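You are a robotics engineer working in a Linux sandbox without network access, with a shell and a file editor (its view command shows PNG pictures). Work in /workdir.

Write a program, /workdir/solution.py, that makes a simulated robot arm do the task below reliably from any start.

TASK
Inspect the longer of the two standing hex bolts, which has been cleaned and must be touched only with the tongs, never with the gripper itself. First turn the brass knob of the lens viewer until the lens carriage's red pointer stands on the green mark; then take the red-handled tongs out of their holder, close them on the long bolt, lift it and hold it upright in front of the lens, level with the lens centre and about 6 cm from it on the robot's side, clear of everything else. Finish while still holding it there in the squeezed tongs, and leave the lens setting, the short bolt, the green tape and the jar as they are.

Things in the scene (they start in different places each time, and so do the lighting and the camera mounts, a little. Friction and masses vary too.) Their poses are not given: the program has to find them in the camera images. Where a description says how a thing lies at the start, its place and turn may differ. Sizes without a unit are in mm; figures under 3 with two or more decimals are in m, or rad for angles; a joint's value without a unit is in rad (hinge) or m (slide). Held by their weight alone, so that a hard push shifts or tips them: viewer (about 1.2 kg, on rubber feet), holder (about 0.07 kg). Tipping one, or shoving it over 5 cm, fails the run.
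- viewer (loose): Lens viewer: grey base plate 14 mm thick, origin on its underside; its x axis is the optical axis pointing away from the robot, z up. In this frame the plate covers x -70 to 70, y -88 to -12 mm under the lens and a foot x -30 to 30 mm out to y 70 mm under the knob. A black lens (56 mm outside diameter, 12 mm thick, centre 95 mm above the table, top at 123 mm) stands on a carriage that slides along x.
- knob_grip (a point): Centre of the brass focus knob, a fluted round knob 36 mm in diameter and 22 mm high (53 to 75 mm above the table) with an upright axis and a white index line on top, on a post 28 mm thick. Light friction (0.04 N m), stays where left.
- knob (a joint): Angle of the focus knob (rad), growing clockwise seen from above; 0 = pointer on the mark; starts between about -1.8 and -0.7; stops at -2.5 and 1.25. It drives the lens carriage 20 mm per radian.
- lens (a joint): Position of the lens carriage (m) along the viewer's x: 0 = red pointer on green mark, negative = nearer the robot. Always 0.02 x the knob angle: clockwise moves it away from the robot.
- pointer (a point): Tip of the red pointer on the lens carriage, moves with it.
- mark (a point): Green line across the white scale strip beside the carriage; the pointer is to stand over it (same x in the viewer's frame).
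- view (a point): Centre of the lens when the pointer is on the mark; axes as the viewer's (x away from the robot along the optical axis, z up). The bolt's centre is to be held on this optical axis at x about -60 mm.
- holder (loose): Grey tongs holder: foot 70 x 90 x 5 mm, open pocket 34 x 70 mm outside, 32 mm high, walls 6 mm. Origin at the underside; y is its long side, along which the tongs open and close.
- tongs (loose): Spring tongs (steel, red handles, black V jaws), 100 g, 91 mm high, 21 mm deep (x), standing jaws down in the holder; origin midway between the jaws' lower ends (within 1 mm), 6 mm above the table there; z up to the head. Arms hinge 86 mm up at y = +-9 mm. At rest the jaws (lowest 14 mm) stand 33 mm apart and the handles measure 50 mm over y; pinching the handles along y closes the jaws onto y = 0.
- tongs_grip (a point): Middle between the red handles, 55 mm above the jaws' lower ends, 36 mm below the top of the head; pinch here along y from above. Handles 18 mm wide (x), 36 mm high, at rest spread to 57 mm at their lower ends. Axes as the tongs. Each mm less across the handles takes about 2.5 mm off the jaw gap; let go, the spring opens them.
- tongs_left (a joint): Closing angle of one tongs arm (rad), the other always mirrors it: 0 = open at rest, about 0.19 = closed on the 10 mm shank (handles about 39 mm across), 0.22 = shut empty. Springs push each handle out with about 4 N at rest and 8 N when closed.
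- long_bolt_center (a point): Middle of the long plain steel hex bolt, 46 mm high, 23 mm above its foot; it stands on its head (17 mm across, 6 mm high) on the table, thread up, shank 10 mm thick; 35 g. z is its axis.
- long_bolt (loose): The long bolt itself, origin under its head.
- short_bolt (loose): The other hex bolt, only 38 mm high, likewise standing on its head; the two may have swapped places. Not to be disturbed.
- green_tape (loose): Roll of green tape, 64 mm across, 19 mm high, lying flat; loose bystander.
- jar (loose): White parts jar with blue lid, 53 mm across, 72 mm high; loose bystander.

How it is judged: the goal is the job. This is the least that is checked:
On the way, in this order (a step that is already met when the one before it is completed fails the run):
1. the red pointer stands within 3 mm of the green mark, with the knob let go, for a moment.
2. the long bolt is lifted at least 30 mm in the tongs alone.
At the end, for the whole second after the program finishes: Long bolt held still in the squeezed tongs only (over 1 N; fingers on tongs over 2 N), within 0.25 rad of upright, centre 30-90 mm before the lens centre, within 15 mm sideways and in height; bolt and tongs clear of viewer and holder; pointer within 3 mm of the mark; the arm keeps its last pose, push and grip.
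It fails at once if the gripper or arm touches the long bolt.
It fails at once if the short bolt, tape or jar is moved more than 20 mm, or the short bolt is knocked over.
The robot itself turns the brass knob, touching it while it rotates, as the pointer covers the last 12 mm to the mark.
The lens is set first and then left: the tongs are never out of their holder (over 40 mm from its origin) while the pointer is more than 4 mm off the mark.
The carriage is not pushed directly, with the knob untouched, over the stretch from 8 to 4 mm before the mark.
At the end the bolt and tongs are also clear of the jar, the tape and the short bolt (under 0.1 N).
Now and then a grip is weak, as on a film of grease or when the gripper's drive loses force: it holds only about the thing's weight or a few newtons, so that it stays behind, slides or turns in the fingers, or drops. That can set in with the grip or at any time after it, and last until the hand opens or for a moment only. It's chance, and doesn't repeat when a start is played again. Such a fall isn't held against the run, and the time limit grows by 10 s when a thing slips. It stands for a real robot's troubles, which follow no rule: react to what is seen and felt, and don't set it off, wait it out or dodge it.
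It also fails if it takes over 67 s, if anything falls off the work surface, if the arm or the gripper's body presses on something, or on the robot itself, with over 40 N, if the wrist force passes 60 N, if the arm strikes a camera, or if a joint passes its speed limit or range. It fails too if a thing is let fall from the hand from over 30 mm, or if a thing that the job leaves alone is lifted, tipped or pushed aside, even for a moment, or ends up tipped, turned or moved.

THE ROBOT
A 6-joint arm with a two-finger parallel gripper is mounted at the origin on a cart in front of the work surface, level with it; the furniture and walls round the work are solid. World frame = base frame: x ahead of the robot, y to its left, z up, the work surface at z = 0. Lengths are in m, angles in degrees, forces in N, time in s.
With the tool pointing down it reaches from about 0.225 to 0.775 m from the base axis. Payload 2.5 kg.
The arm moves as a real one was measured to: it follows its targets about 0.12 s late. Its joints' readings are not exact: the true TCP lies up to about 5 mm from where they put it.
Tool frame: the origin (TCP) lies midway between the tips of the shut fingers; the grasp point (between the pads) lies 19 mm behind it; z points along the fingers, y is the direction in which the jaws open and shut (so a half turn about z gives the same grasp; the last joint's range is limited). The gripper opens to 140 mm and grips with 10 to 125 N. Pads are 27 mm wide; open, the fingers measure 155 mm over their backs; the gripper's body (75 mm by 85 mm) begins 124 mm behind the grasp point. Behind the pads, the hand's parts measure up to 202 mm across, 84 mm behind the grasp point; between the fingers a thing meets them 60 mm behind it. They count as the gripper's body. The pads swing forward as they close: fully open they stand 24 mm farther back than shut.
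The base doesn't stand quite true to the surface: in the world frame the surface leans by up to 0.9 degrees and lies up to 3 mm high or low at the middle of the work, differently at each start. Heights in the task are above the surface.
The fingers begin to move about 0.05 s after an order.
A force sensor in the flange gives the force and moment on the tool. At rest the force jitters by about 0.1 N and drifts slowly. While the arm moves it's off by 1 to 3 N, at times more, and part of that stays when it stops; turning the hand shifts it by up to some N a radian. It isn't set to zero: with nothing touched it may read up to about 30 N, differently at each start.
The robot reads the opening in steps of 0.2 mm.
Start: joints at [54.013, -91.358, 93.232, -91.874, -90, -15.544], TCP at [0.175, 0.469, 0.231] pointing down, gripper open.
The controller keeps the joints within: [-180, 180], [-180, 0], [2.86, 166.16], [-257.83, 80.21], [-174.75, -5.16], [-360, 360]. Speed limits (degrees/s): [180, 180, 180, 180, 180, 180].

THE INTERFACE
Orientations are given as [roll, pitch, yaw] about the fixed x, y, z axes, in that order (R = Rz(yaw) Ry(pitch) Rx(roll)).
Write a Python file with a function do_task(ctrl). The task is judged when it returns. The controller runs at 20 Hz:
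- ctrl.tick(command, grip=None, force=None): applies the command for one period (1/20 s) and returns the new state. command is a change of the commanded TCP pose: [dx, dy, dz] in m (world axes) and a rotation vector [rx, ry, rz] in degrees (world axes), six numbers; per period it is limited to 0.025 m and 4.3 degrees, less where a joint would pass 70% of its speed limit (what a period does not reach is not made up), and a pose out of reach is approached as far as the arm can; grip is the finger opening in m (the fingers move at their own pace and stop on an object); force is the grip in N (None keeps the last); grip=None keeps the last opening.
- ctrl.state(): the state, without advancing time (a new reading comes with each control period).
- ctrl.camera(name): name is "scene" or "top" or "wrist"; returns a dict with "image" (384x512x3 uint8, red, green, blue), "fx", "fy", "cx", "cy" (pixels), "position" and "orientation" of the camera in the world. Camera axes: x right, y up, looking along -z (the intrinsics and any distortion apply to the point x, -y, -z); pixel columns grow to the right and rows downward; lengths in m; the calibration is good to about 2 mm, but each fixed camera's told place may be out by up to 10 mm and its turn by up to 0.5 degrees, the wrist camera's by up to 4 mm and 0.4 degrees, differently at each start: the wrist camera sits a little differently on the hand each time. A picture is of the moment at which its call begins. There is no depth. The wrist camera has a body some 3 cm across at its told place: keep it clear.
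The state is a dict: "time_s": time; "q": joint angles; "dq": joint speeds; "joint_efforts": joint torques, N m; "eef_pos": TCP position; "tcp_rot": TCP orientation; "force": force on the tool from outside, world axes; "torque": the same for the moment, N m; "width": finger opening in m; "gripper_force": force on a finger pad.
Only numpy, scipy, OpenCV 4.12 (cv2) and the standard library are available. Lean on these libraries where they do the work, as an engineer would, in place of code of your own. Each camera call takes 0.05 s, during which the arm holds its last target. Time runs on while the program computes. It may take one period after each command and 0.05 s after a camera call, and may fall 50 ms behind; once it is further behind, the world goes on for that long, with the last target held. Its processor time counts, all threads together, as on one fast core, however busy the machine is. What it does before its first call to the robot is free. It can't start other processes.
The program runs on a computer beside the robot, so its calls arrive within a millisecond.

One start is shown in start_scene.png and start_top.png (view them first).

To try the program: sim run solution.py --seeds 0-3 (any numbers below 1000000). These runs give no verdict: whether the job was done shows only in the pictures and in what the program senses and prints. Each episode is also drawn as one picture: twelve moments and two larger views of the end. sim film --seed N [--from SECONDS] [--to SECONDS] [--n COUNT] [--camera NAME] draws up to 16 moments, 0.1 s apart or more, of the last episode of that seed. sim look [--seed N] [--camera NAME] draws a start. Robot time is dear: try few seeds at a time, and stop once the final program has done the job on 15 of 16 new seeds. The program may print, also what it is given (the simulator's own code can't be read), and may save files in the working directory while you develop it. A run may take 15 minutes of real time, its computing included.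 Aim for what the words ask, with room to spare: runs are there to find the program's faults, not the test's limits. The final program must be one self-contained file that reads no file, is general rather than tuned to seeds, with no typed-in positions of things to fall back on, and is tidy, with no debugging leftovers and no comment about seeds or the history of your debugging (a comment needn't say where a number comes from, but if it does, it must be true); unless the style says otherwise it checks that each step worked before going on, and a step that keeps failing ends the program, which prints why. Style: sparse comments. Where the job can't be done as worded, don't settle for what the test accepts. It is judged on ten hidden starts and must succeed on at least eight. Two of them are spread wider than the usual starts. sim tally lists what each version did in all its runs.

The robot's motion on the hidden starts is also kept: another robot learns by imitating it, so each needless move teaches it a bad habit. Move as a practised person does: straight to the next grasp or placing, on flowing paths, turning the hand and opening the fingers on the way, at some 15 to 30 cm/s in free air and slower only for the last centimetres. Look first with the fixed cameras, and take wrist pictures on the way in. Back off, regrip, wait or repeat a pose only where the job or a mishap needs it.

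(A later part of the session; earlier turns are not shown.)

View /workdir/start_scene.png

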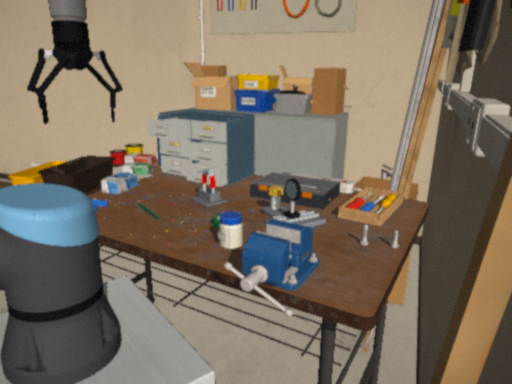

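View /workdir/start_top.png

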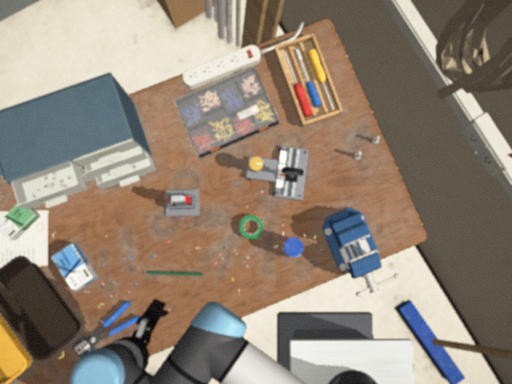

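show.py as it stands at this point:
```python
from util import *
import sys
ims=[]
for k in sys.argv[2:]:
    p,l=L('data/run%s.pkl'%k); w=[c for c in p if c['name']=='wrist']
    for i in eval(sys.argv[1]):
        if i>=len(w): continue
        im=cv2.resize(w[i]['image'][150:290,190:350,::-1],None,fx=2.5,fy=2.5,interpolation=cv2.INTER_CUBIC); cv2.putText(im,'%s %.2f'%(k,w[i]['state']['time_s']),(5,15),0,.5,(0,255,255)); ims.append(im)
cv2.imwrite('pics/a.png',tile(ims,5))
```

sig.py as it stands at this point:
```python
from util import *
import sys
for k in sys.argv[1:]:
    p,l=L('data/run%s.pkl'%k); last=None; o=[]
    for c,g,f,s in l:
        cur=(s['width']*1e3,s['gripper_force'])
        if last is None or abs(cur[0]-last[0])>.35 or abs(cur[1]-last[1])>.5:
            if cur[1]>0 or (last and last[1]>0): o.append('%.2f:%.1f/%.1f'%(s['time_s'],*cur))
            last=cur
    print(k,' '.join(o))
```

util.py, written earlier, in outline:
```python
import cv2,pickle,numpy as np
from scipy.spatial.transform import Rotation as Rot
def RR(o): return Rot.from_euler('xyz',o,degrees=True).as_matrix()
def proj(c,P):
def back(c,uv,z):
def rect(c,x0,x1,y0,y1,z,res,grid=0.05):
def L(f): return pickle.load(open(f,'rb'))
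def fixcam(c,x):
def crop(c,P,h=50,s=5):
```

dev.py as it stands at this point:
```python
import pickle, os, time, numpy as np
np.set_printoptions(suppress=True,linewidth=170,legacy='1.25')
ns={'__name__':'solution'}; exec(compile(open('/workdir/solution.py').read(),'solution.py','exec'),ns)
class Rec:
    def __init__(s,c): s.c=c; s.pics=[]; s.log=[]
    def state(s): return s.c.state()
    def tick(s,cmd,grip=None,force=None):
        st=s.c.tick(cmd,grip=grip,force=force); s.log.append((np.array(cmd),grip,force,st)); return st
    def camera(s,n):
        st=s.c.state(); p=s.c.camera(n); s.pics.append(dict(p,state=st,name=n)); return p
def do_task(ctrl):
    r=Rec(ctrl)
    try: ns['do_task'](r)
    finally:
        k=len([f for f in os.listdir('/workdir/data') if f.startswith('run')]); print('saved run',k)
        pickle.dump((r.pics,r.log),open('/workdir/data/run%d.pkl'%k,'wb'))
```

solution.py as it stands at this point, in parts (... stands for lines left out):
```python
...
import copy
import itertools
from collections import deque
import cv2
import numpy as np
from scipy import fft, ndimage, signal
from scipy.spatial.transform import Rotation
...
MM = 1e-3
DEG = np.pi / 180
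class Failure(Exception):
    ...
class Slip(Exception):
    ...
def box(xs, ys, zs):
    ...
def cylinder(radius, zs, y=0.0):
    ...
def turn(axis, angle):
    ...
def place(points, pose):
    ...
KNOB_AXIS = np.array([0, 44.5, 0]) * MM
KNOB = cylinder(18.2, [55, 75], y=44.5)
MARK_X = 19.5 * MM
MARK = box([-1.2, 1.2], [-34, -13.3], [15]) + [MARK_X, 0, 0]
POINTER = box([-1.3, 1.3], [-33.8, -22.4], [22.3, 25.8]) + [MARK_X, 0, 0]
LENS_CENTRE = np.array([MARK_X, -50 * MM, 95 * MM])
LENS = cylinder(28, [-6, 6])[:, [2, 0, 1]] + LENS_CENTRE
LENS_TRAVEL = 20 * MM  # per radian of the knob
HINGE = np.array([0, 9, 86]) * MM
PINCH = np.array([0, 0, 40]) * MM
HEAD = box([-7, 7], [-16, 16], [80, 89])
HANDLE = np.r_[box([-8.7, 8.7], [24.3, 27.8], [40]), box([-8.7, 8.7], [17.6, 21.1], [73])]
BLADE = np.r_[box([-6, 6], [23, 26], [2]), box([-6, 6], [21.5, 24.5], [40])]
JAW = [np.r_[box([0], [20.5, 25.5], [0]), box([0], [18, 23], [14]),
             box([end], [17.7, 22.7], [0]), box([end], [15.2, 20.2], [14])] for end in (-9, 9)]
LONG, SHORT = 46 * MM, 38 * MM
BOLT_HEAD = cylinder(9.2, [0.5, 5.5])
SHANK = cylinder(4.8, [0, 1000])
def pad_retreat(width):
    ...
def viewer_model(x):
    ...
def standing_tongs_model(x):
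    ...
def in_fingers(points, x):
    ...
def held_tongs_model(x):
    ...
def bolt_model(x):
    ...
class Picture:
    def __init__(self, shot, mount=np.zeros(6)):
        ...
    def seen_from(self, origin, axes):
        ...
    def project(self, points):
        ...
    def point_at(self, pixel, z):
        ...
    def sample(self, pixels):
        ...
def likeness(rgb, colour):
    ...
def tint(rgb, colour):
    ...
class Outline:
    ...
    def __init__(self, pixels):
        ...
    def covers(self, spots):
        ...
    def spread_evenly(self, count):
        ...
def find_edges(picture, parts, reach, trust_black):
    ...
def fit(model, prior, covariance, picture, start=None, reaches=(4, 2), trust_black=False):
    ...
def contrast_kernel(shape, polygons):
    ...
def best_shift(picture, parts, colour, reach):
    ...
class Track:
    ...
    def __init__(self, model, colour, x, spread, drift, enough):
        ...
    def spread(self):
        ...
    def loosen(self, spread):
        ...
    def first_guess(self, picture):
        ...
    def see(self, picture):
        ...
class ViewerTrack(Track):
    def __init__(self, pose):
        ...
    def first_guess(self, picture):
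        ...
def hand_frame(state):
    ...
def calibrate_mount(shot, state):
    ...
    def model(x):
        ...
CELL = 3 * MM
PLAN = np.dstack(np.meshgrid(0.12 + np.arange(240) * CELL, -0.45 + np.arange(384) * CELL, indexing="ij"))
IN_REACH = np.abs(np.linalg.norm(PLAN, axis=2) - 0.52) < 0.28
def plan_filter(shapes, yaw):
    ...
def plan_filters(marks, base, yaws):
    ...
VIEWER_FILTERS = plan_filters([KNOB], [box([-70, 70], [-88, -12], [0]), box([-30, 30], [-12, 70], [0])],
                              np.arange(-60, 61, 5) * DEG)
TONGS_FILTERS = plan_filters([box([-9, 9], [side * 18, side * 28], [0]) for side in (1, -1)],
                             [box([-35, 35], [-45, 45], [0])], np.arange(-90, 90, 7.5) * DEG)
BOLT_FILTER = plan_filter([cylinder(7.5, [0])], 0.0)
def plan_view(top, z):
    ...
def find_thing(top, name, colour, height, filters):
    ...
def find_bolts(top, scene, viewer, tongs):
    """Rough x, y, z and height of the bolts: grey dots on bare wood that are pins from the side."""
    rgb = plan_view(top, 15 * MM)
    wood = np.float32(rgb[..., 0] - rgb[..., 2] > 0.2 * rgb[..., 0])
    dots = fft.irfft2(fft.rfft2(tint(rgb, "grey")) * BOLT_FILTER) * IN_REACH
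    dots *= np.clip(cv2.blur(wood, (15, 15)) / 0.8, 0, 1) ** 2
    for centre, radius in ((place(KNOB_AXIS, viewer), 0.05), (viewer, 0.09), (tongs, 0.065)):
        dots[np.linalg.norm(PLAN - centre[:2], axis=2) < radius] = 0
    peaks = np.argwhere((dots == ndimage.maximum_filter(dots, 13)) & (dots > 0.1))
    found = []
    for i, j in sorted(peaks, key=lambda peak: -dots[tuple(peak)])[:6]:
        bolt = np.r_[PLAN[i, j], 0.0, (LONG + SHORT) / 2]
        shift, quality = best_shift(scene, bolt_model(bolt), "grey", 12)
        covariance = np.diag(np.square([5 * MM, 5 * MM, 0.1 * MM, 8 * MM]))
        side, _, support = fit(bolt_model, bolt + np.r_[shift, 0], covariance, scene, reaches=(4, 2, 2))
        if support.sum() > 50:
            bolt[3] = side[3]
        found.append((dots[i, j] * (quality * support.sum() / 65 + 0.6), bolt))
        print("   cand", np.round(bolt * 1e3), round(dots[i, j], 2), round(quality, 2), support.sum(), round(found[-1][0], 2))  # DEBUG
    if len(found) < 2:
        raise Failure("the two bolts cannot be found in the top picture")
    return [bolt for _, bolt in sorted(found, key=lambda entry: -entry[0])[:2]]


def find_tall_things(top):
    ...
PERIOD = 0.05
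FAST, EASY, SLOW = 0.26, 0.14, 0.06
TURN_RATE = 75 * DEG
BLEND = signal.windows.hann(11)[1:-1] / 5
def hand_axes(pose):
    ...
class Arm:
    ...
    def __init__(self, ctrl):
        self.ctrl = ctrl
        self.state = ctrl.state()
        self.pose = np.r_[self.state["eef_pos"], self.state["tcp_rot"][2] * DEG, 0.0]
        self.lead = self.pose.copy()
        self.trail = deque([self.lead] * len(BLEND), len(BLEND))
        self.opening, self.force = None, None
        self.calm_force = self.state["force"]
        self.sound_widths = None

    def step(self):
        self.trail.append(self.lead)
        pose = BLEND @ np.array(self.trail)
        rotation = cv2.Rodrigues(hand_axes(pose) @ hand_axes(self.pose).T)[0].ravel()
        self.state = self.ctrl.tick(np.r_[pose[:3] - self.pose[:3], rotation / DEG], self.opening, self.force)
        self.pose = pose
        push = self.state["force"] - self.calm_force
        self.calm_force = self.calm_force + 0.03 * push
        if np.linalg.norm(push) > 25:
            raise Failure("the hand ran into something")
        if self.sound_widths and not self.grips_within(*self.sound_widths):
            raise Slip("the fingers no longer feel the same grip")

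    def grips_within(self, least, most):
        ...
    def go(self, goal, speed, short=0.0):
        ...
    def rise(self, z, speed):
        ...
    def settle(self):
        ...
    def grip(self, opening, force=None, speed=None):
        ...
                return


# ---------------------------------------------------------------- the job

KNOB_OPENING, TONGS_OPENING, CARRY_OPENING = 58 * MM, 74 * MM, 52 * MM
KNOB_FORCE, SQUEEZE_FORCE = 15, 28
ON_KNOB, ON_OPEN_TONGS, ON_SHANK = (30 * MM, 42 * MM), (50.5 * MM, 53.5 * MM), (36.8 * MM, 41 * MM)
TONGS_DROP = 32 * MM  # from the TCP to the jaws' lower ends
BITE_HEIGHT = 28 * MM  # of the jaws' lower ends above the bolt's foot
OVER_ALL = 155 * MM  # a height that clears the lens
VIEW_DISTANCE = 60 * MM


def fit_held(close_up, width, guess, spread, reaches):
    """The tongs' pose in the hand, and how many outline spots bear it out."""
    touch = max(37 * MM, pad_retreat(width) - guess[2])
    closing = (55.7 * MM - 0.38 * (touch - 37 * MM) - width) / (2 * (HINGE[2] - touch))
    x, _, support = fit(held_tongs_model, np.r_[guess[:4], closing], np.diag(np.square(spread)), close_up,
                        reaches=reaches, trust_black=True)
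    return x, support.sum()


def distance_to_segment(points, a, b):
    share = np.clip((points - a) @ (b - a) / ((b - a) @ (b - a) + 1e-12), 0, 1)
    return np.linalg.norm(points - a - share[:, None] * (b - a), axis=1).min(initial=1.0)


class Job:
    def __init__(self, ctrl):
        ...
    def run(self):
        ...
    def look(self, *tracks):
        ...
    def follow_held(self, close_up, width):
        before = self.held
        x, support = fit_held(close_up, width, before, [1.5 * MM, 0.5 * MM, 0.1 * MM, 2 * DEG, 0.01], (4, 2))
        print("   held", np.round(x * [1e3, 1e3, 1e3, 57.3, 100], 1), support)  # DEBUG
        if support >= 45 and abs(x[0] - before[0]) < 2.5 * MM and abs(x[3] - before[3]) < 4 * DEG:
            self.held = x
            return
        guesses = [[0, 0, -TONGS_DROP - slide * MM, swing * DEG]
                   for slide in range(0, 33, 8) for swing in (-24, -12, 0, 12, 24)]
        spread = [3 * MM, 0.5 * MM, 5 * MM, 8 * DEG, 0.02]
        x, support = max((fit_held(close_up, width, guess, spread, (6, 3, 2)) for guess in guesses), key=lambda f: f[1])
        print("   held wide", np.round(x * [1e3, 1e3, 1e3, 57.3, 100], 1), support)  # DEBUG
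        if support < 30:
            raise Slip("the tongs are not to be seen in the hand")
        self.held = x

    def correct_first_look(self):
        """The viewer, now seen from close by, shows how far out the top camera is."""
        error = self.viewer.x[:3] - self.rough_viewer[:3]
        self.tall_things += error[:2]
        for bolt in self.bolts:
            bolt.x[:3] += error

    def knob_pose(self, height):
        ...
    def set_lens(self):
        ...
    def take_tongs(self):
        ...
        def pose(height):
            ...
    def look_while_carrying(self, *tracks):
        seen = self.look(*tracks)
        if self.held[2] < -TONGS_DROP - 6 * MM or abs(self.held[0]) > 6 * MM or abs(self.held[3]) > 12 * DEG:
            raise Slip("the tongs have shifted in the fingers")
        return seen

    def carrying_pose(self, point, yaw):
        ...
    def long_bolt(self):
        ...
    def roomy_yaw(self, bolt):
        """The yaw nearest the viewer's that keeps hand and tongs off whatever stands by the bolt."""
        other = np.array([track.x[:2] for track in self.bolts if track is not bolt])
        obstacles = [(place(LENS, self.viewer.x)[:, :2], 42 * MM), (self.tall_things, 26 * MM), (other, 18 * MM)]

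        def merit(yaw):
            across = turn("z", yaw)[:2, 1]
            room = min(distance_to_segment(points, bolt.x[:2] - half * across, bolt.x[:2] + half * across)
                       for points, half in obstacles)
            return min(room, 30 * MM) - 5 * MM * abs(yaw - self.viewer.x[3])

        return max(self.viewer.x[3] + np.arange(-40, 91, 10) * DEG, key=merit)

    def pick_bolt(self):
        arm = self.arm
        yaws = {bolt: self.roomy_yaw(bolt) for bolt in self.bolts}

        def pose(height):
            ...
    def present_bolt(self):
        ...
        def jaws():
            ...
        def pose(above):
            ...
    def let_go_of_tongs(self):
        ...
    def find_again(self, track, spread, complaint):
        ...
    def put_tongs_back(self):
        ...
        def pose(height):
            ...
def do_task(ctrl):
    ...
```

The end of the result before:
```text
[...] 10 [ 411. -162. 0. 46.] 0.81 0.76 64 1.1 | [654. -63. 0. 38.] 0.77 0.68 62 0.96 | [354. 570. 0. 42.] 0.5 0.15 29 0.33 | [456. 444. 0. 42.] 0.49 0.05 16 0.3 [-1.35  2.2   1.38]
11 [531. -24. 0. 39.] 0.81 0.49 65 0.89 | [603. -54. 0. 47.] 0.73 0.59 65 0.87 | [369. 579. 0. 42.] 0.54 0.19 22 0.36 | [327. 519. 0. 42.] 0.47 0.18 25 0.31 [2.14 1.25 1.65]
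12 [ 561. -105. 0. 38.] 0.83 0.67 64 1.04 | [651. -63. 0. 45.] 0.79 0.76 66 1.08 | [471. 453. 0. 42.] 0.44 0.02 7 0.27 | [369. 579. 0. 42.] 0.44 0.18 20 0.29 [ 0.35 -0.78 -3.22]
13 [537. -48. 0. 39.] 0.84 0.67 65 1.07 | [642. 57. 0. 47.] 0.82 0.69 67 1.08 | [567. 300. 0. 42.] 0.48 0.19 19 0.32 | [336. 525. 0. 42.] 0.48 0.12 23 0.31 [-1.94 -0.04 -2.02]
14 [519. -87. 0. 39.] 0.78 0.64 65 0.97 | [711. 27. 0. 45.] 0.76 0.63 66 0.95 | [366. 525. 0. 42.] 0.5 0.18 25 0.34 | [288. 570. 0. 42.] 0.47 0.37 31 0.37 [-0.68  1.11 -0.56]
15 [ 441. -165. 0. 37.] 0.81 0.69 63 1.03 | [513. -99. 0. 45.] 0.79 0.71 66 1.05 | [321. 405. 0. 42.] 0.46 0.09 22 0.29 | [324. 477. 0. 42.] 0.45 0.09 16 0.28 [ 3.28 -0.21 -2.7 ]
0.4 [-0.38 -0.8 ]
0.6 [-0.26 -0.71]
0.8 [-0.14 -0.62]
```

```bash
cd /workdir; sed -i 's/(viewer, 0.09)/(viewer, 0.08)/; s/np.arange(-40, 91, 10)/np.arange(-30, 91, 10)/' solution.py
cat > mkinj.py <<'E'
import sys
s=open('dev.py').read()
s=s.replace("st=s.c.tick(cmd,grip=grip,","st=s.c.tick(cmd,grip=inject(s.c.state(),grip),")
s=s.replace("class Rec:",'''MODES=%r; M={'on':None,'n':0,'z':None}
def inject(st,g):
    w,f,z,y=st['width'],st['gripper_force'],st['eef_pos'][2],st['eef_pos'][1]
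    if g is None: return g
    if M['on'] is None and MODES:
        m=MODES[0]
        hit={'knob':g==0 and f>10 and st['tcp_rot'][2]<35,'stay':abs(g-.052)<1e-6 and f>2 and z<.06 and y>.2,
             'weak':.04<g<.048 and f>2,'blip':abs(g-.052)<1e-6 and f>2 and z>.17,'slide':abs(g-.03)<1e-6 and f>20 and z>.13,
             'drop':abs(g-.03)<1e-6 and f>20 and z>.075}[m]
        if hit: M['on']=MODES.pop(0); M['n']=0; print('INJECT',m,round(st['time_s'],2))
    m=M['on']; M['n']+=1
    if m in('knob','stay','weak'):
        if g>(.055 if m=='knob' else .06): M['on']=None; return g
        return max(g,{'knob':.042,'stay':.058,'weak':.046}[m])
    if m=='blip':
        if M['n']>1: M['on']=None; return g
        return .0575
    if m=='drop':
        if M['n']>3: M['on']=None; return g
        return .046
    return g
class Rec:''' % sys.argv[2:])
open(sys.argv[1],'w').write(s)
E
python3 mkinj.py inj1.py knob stay weak; python3 mkinj.py inj2.py blip drop; sim run inj1.py --seeds 11 > o1.txt; sim run inj2.py --seeds 12 > o2.txt; grep -v -e cand -e "see " o1.txt;  grep -v -e cand -e "see " o2.txt
```

```text
seed 11: ran (33.5 s)
  peaks (forces smoothed over 0.04 s; joint_speed as a share of its limit): {'wrist_N': 6.1, 'joint_speed': 0.41}
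  printed:
    look 1.5 [387. 309. 183.] 68 58.0 0.0
    look 1.95 [469. 247. 165.] 68 58.0 0.0
    look 2.5 [573. 172. 143.] 76 58.0 0.0
    look 2.95 [636. 130. 117.] 88 58.0 0.0
    INJECT knob 5.0
    look 5.65 [637. 130.  53.] -5 41.9 0.0
    Turning the knob again: the pointer is -12.0 mm off
    look 8.1 [638. 129.  52.] -6 34.9 17.2
    look 9.35 [584. 183. 124.] 6 58.0 0.0
    look 9.85 [509. 258. 122.] 24 73.9 0.0
    look 10.15 [500. 267.  94.] 26 73.9 0.0
    INJECT stay 11.25
    Taking the tongs afresh: the fingers no longer feel the same grip
    look 13.35 [498. 269. 130.] 27 73.9 0.0
    look 13.7 [498. 269. 126.] 27 73.9 0.0
    look 14.0 [498. 269.  98.] 27 73.9 0.0
    look 16.05 [498. 269. 114.] 27 52.2 3.4
       held [  0.2  -0.1 -32.   -0.6   3.3] 146
    look 17.3 [459.  41. 188.] 7 52.2 3.4
       held [  0.1  -0.1 -32.   -0.7   3.2] 147
    look 17.7 [444. -49. 188.] -1 52.2 3.4
       held [  0.1  -0.1 -32.   -0.7   3.4] 145
       yaws [-11. -11.]
    look 18.2 [ 424. -153.  179.] -10 52.2 3.4
       held [  0.1  -0.  -32.   -0.6   3.4] 141
    look 18.5 [ 421. -165.  132.] -11 52.2 3.4
       held [  0.1  -0.  -32.   -0.7   3.3] 140
    INJECT weak 19.45
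    Taking the tongs afresh: the fingers are too weak to squeeze the tongs
    look 20.2 [ 423. -164.   64.] -11 52.0 3.4
       held [  0.1  -0.  -32.   -0.7   3.4] 147
    look 23.3 [497. 268. 115.] 27 52.0 3.4
       held [  0.1  -0.1 -32.   -0.9   3.4] 146
    look 24.8 [497. 268.  38.] 27 73.9 0.0
    look 24.85 [497. 268.  38.] 27 73.9 0.0
    look 26.15 [497. 269. 115.] 27 52.2 3.4
       held [  0.3  -0.1 -32.   -0.6   3.3] 144
    look 27.4 [458.  41. 189.] 7 52.2 3.4
       held [  0.2  -0.1 -32.   -0.7   3.3] 144
    look 27.75 [445. -36. 190.] 0 52.2 3.4
       held [  0.2  -0.1 -32.   -0.7   3.4] 144
       yaws [-11. -11.]
    look 28.3 [ 424. -153.  181.] -10 52.2 3.4
       held [  0.1  -0.  -32.   -0.5   3.4] 138
    look 28.6 [ 421. -165.  134.] -11 52.2 3.4
       held [  0.2   0.  -32.   -0.6   3.4] 139
    look 30.35 [ 423. -164.   81.] -11 38.0 28.1
       held [ -0.4  -0.4 -32.   -0.4  17.5] 111
    look 31.3 [514. -41. 143.] -11 38.0 28.1
       held [ -0.1  -0.4 -32.   -0.1  17.5] 107
    look 32.1 [579.  46. 134.] -12 38.0 28.1
       held [ -0.3  -0.4 -31.9  -0.4  17.5] 110
    Done: the long bolt is held before the lens
    saved run 10
seed 11 drawn, picture: /workdir/pics/film_29_11.png
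1 run
seed 12: ran (21.87 s, 0.27 s of it while the program computed)
  peaks (forces smoothed over 0.04 s; joint_speed as a share of its limit): {'wrist_N': 7.59, 'joint_speed': 0.41}
  printed:
    look 1.5 [390. 312. 183.] 71 58.0 0.0
    look 1.95 [472. 251. 165.] 72 58.0 0.0
    look 2.5 [573. 172. 145.] 78 58.0 0.0
    look 2.95 [626. 130. 118.] 81 58.0 0.0
    look 6.05 [627. 130.  53.] -2 34.9 18.7
    look 7.2 [599. 170. 131.] 8 58.0 0.0
    look 7.75 [534. 266. 130.] 29 73.9 0.0
    look 8.05 [528. 275. 102.] 31 73.9 0.0
    look 10.1 [529. 274. 119.] 31 52.2 3.4
       held [  0.6  -0.1 -32.   -0.8   3.2] 150
    INJECT blip 10.4
    Taking the tongs afresh: the fingers no longer feel the same grip
    look 11.0 [558. 189. 191.] 21 52.2 3.4
       held [  1.9  -0.1 -32.    0.    3.5] 146
    look 12.3 [527. 273. 122.] 31 52.2 3.4
       held [  2.   -0.  -32.   -0.5   3.6] 147
    look 13.85 [526. 273.  44.] 31 73.9 0.0
    look 13.9 [526. 273.  44.] 31 73.9 0.0
    look 15.65 [526. 278. 119.] 29 52.2 3.4
       held [ -0.9   0.  -32.    4.5   3.3] 89
       held wide [ -0.7   0.1 -32.2   9.8   2.6] 109
    look 16.84 [582. 122. 191.] 13 52.2 3.4
       held [ -0.8  -0.1 -32.2   9.9   2.4] 99
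    look 17.19 [609.  49. 191.] 6 52.2 3.4
       held [ -0.9   0.  -32.2  10.2   2.6] 113
       yaws [-7. -7.]
    look 17.74 [651. -61. 182.] -6 52.2 3.4
       held [ -0.8   0.  -32.2  10.2   2.7] 111
    look 18.04 [654. -70. 135.] -7 52.2 3.4
       held [ -0.8   0.1 -32.2  10.    2.7] 111
    INJECT drop 19.74
    Taking the tongs afresh: the fingers no longer feel the same grip
    look 20.34 [655. -70. 164.] -7 37.1 29.3
       held [ -0.7   1.1 -32.2   9.6  20.3] 85
    look 20.44 [655. -70. 165.] -7 37.1 29.3
       held [ -0.8   1.2 -32.2   9.5  20.3] 86
    Stopped: the bolt fell and is not standing
    saved run 11
seed 12 drawn, picture: /workdir/pics/film_30_12.png
1 run
```

```bash
cd /workdir; grep -A200 "INJECT blip" o2.txt | cut -c1-130; python3 show.py "range(8,23)" 11; python3 sig.py 11
```

View /workdir/pics/a.png

```text
    INJECT blip 10.4
    Taking the tongs afresh: the fingers no longer feel the same grip
    look 11.0 [558. 189. 191.] 21 52.2 3.4
       held [  1.9  -0.1 -32.    0.    3.5] 146
    look 12.3 [527. 273. 122.] 31 52.2 3.4
       held [  2.   -0.  -32.   -0.5   3.6] 147
    look 13.85 [526. 273.  44.] 31 73.9 0.0
       see standing_tongs_model True [525.6 278.1  10.2 515.9] [ 0.4  0.3  0.7 11.6] [ 0 23 22]
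    look 13.9 [526. 273.  44.] 31 73.9 0.0
       see standing_tongs_model True [525.5 278.5  10.1 514. ] [0.4 0.2 0.6 8.5] [ 0 24 21]
    look 15.65 [526. 278. 119.] 29 52.2 3.4
       held [ -0.9   0.  -32.    4.5   3.3] 89
       held wide [ -0.7   0.1 -32.2   9.8   2.6] 109
    look 16.84 [582. 122. 191.] 13 52.2 3.4
       held [ -0.8  -0.1 -32.2   9.9   2.4] 99
       see bolt_model True [652.  -71.3   3.3  44.6] [0.2 1.8 3.6 1.2] [25 32]
       see bolt_model True [ 559.3 -113.8    2.8   37.1] [0.8 2.2 3.6 1.1] [24 34]
    look 17.19 [609.  49. 191.] 6 52.2 3.4
       held [ -0.9   0.  -32.2  10.2   2.6] 113
       see bolt_model True [652.2 -70.3   4.7  44.4] [0.2 0.9 2.4 1. ] [21 33]
       see bolt_model True [ 559.7 -113.1    3.7   36.9] [0.6 1.  2.3 0.9] [22 34]
       yaws [-7. -7.]
    look 17.74 [651. -61. 182.] -6 52.2 3.4
       held [ -0.8   0.  -32.2  10.2   2.7] 111
       see bolt_model True [652.5 -69.3   6.6  44.3] [0.3 0.3 1.4 1. ] [12 40]
    look 18.04 [654. -70. 135.] -7 52.2 3.4
       held [ -0.8   0.1 -32.2  10.    2.7] 111
       see bolt_model True [652.8 -69.4   6.5  44.3] [0.3 0.2 1.4 1. ] [13 39]
    INJECT drop 19.74
    Taking the tongs afresh: the fingers no longer feel the same grip
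    look 20.34 [655. -70. 164.] -7 37.1 29.3
       held [ -0.7   1.1 -32.2   9.6  20.3] 85
    look 20.44 [655. -70. 165.] -7 37.1 29.3
       held [ -0.8   1.2 -32.2   9.5  20.3] 86
       see bolt_model False [668.1 -49.8   6.4  44.3] [12.  12.   1.5  1. ] [11 16]
    Stopped: the bolt fell and is not standing
    saved run 11
seed 12 drawn, picture: /workdir/pics/film_30_12.png
1 run
11 3.80:35.7/6.4 3.85:34.9/18.5 6.20:44.8/0.0 9.20:54.3/4.1 9.25:52.2/4.3 9.50:52.2/3.4 10.50:57.2/0.0 10.55:52.4/3.3 12.95:52.2/2.3 13.10:52.2/3.4 13.55:56.8/0.0 14.75:54.3/3.9 14.80:52.2/3.7 19.04:49.9/3.7 19.09:47.3/4.1 19.14:45.0/4.5 19.19:42.5/4.9 19.24:40.0/7.3 19.29:38.2/25.0 19.34:38.0/28.2 19.84:45.4/4.3 19.89:46.0/4.3 19.99:37.1/30.4 20.04:37.1/29.3
```

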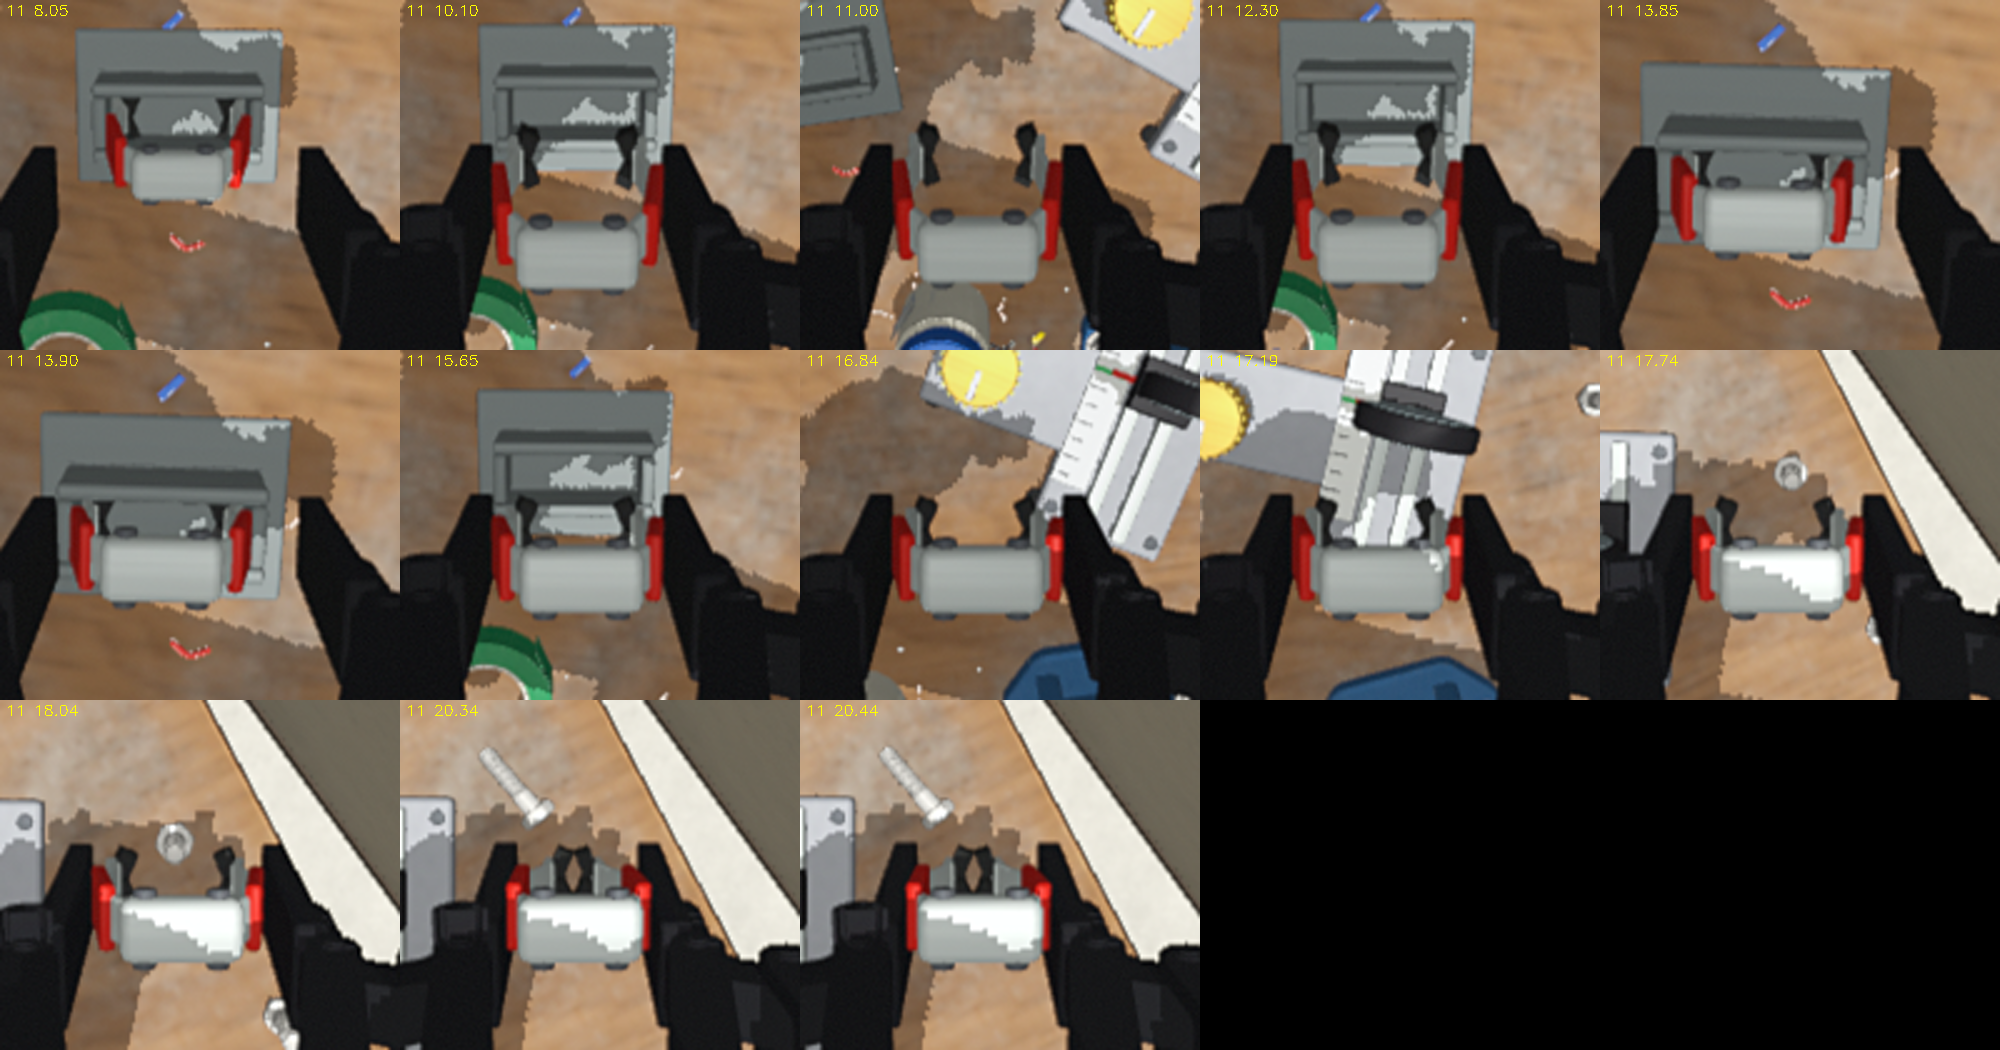

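```bash
cd /workdir; python3 - <<'E'
s=open('solution.py').read()
def rep(a,b):
    global s
    assert s.count(a)==1,a
    s=s.replace(a,b)
rep("(36.8 * MM, 41 * MM)","(37.55 * MM, 41 * MM)")
rep("        self.sound_widths = None\n\n","        self.sound_widths, self.unsound_periods = None, 0\n\n")
rep('''        if self.sound_widths and not self.grips_within(*self.sound_widths):
            raise''','''        unsound = self.sound_widths and not self.grips_within(*self.sound_widths)
        self.unsound_periods = self.unsound_periods + 1 if unsound else 0
        if self.unsound_periods >= 3:
            raise''')
a=s.index("def fit_held"); b=s.index("def distance_to")
s=s[:a]+'''def fit_held(close_up, width, z, swing, reaches):
    """The tongs' pose in the hand, and how many outline spots bear it out. A slide down the pads
    and a shift across them look alike, so the slide, which is likelier, gets the freedom."""
    touch = max(37 * MM, pad_retreat(width) - z)
    closing = (55.7 * MM - 0.38 * (touch - 37 * MM) - width) / (2 * (HINGE[2] - touch))
    covariance = np.diag(np.square([0.5 * MM, 0.5 * MM, 3 * MM, 4 * DEG, 0.01]))
    x, _, support = fit(held_tongs_model, np.array([0.5 * MM, 0, z, swing, closing]), covariance, close_up,
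                        reaches=reaches, trust_black=True)
    return x, support.sum()


'''+s[b:]
a=s.index("        before = self.held\n"); b=s.index("    def correct_first_look")
s=s[:a]+'''        x, support = fit_held(close_up, width, min(self.held[2], -TONGS_DROP), self.held[3], (4, 2))
        print("   held", np.round(x * [1e3, 1e3, 1e3, 57.3, 100], 1), support)  # DEBUG
        if support < 60 or abs(x[2] - self.held[2]) > 5 * MM or abs(x[3] - self.held[3]) > 4 * DEG:
            fits = [fit_held(close_up, width, -TONGS_DROP - slide * MM, swing * DEG, (6, 3, 2))
                    for slide in range(0, 33, 8) for swing in (-24, -12, 0, 12, 24)]
            x, support = max(fits + [(x, support)], key=lambda entry: entry[1])
            print("   held wide", np.round(x * [1e3, 1e3, 1e3, 57.3, 100], 1), support)  # DEBUG
        if support < 30:
            raise Slip("the tongs are not to be seen in the hand")
        self.held = x

'''+s[b:]
rep("if self.held[2] < -TONGS_DROP - 6 * MM or abs(self.held[0]) > 6 * MM or abs(self.held[3]) > 12 * DEG:","if self.held[2] < -TONGS_DROP - 7 * MM or abs(self.held[3]) > 15 * DEG:")
rep('''        seen = self.look(*tracks)
''','''        self.look(*tracks)
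''')
rep('''shifted in the fingers")
        return seen
''','''shifted in the fingers")
''')
open('solution.py','w').write(s)
E
cat > t6.py <<'E'
from util import *
import solution as S, io, contextlib, re
np.set_printoptions(precision=1,suppress=True,linewidth=200,legacy='1.25')
for k in range(12):
    p,l=L('data/run%d.pkl'%k); w=[c for c in p if c['name']=='wrist']; m=S.calibrate_mount(w[0],w[0]['state'])
    j=S.Job.__new__(S.Job); j.held=None; b=io.StringIO()
    for c in w:
        s=c['state']
        if s['gripper_force']>2 and s['width']>.0365:
            if j.held is None: j.held=np.array([0,0,-.032,0,0])
            with contextlib.redirect_stdout(b): j.follow_held(S.Picture(c,m).seen_from(*S.hand_frame(s)),s['width'])
        else: j.held=None
    o=[]
    for x in b.getvalue().splitlines():
        v=re.findall(r'-?\d+\.?\d*',x); o.append(('W' if 'wide' in x else '')+'%s/%s/%s/%s'%(v[0],v[2],v[3],v[5]))
    print(k,' '.join(o))
E
python3 t6.py
```

```text
0 0.9/-31.3/0./152 0.7/-31.9/0.4/149 0.8/-31.7/0.5/150 0.8/-31.4/0.2/146 0.7/-31.7/0.3/147 0.8/-32./0.3/149 0.8/-31.5/0.6/150 0.8/-31.4/0.5/152 1./-29.3/0.4/112 1./-29.3/0.2/117 0.9/-29.5/0.5/111 1./-29./0.4/110
1 0.8/-31.3/-0.5/146 0.7/-31.3/-0.2/143 0.7/-31.3/-0.3/143 0.7/-31.3/-0.3/144 0.7/-31.4/-0.2/143 0.7/-31.4/-0.1/142 0.7/-31.5/-0.3/147 0.7/-31.4/-0.3/142 0.9/-29.2/0./108 0.9/-29./-0./105 0.9/-28.9/-0./100 0.9/-29.1/-0./105
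2 0.9/-31.6/-1.2/151 0.9/-32.2/-1.1/146 0.9/-31.5/-1.4/150 0.9/-31.6/-1.3/149 1.1/-31.4/-1.2/148 1./-31.1/-1.4/148 1./-31.3/-1.3/150 1./-31.1/-1.3/147 1.1/-29.6/-1./100 1.1/-29.7/-0.9/103 1.1/-29.4/-1.1/101 1.1/-29.5/-1./103
3 0.8/-31.2/0.1/127 0.8/-31.4/0.4/122 0.8/-31.4/0.2/117 0.8/-31.3/0.2/127 0.8/-31.7/0.3/125 0.8/-31.5/0.3/123 0.8/-31.4/0.3/125 0.8/-31.4/0.2/120 0.9/-29.5/0.1/110 0.9/-29.5/0.1/107 0.9/-29.5/0.1/110 1./-29.4/0.1/108
4 0.9/-30.9/0.3/140 0.8/-30.6/0.2/124 0.8/-31.1/0.3/141 0.8/-31.2/0.3/142 0.8/-31./0.4/140 0.8/-30.9/0.3/142 0.8/-30.8/0.3/136 0.8/-30.9/0.2/141 0.9/-28.6/-0.1/111 0.9/-28.4/-0./106 0.9/-29./0.1/111 0.9/-28.9/0.1/108
5 0.7/-31.4/0.1/144 0.7/-31.6/0.3/145 0.7/-31.6/0.4/148 0.7/-32./0.5/146 0.6/-31.9/0.4/148 0.7/-31.7/0.4/148 0.7/-31.7/0.4/146 0.7/-31.6/0.4/146 1./-29.4/0.2/121 1./-29.4/0.2/124 1./-29./0.1/116 1./-29.1/0.1/121
6 1.1/-32.3/-1./142 1./-32.4/-0.7/133 0.9/-32.3/-0.8/127 1./-31.3/-0.9/130 0.9/-31.9/-0.8/135 1./-32./-0.7/140 1./-32.2/-0.8/139 0.9/-32.4/-0.7/140 1./-30.6/-0.8/106 1.1/-30.6/-0.7/106 1.1/-29.9/-0.8/105 1.1/-30./-0.9/105
7 0.8/-31.2/0.3/149 0.8/-30.8/0.2/147 0.8/-31.1/0.3/151 0.7/-31.3/0.2/150 0.7/-31.2/0.4/146 0.7/-31.2/0.4/147 0.8/-31.1/0.3/146 0.7/-31.3/0.4/150 1./-28.9/0.6/97 1./-28.8/0.4/101 1.1/-28.8/0.6/105 1.1/-28.9/0.7/106
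8 0.7/-30.8/-0.2/146 0.7/-30.6/-0./146 0.7/-30.1/-0.3/146 0.7/-30.6/-0./149 0.7/-30.6/0./147 0.7/-30.8/0./145 0.7/-30.6/-0./147 0.7/-30.7/-0./146 1./-28.4/0.1/96 0.9/-28.5/0.1/98 1./-28.7/0.2/101 0.9/-28.6/0.2/99
9 0.5/-31.4/-0.4/139 0.4/-31.6/-0.4/137 0.4/-31.1/-0.5/134 0.4/-31./-0.5/136 0.4/-31.3/-0.3/135 0.4/-31.1/-0.2/134 0.5/-31./-0.3/137 0.5/-30.8/-0.2/127 0.7/-28.7/-0.3/104 0.7/-28.7/-0.3/109 0.8/-28.5/-0.5/109 0.7/-28.6/-0.4/109
10 0.7/-30.5/-0.5/149 0.7/-30.6/-0.5/145 0.7/-30.5/-0.5/144 0.5/-30.8/-0.4/139 0.6/-30.8/-0.5/139 0.5/-30.9/-0.5/145 0.7/-30.3/-0.6/144 0.7/-30.8/-0.4/145 0.6/-30.8/-0.5/144 0.7/-30.8/-0.6/145 0.5/-30.9/-0.4/140 0.5/-31./-0.4/137 0.7/-28.7/-0.3/118 0.8/-29./-0.2/113 0.8/-28.6/-0.4/112
11 0.8/-31.3/-0.7/151 0.9/-34.1/-0.4/149 0.9/-34.4/-1.1/151 0.5/-28.7/5.1/84 W0.1/-30.2/10.1/106 0.3/-29.3/10.3/98 0.4/-28.8/10.7/107 0.5/-28.8/10.6/107 0.4/-29./10.5/107 0.4/-28.8/9.8/87 0.4/-28.7/9.6/85
```

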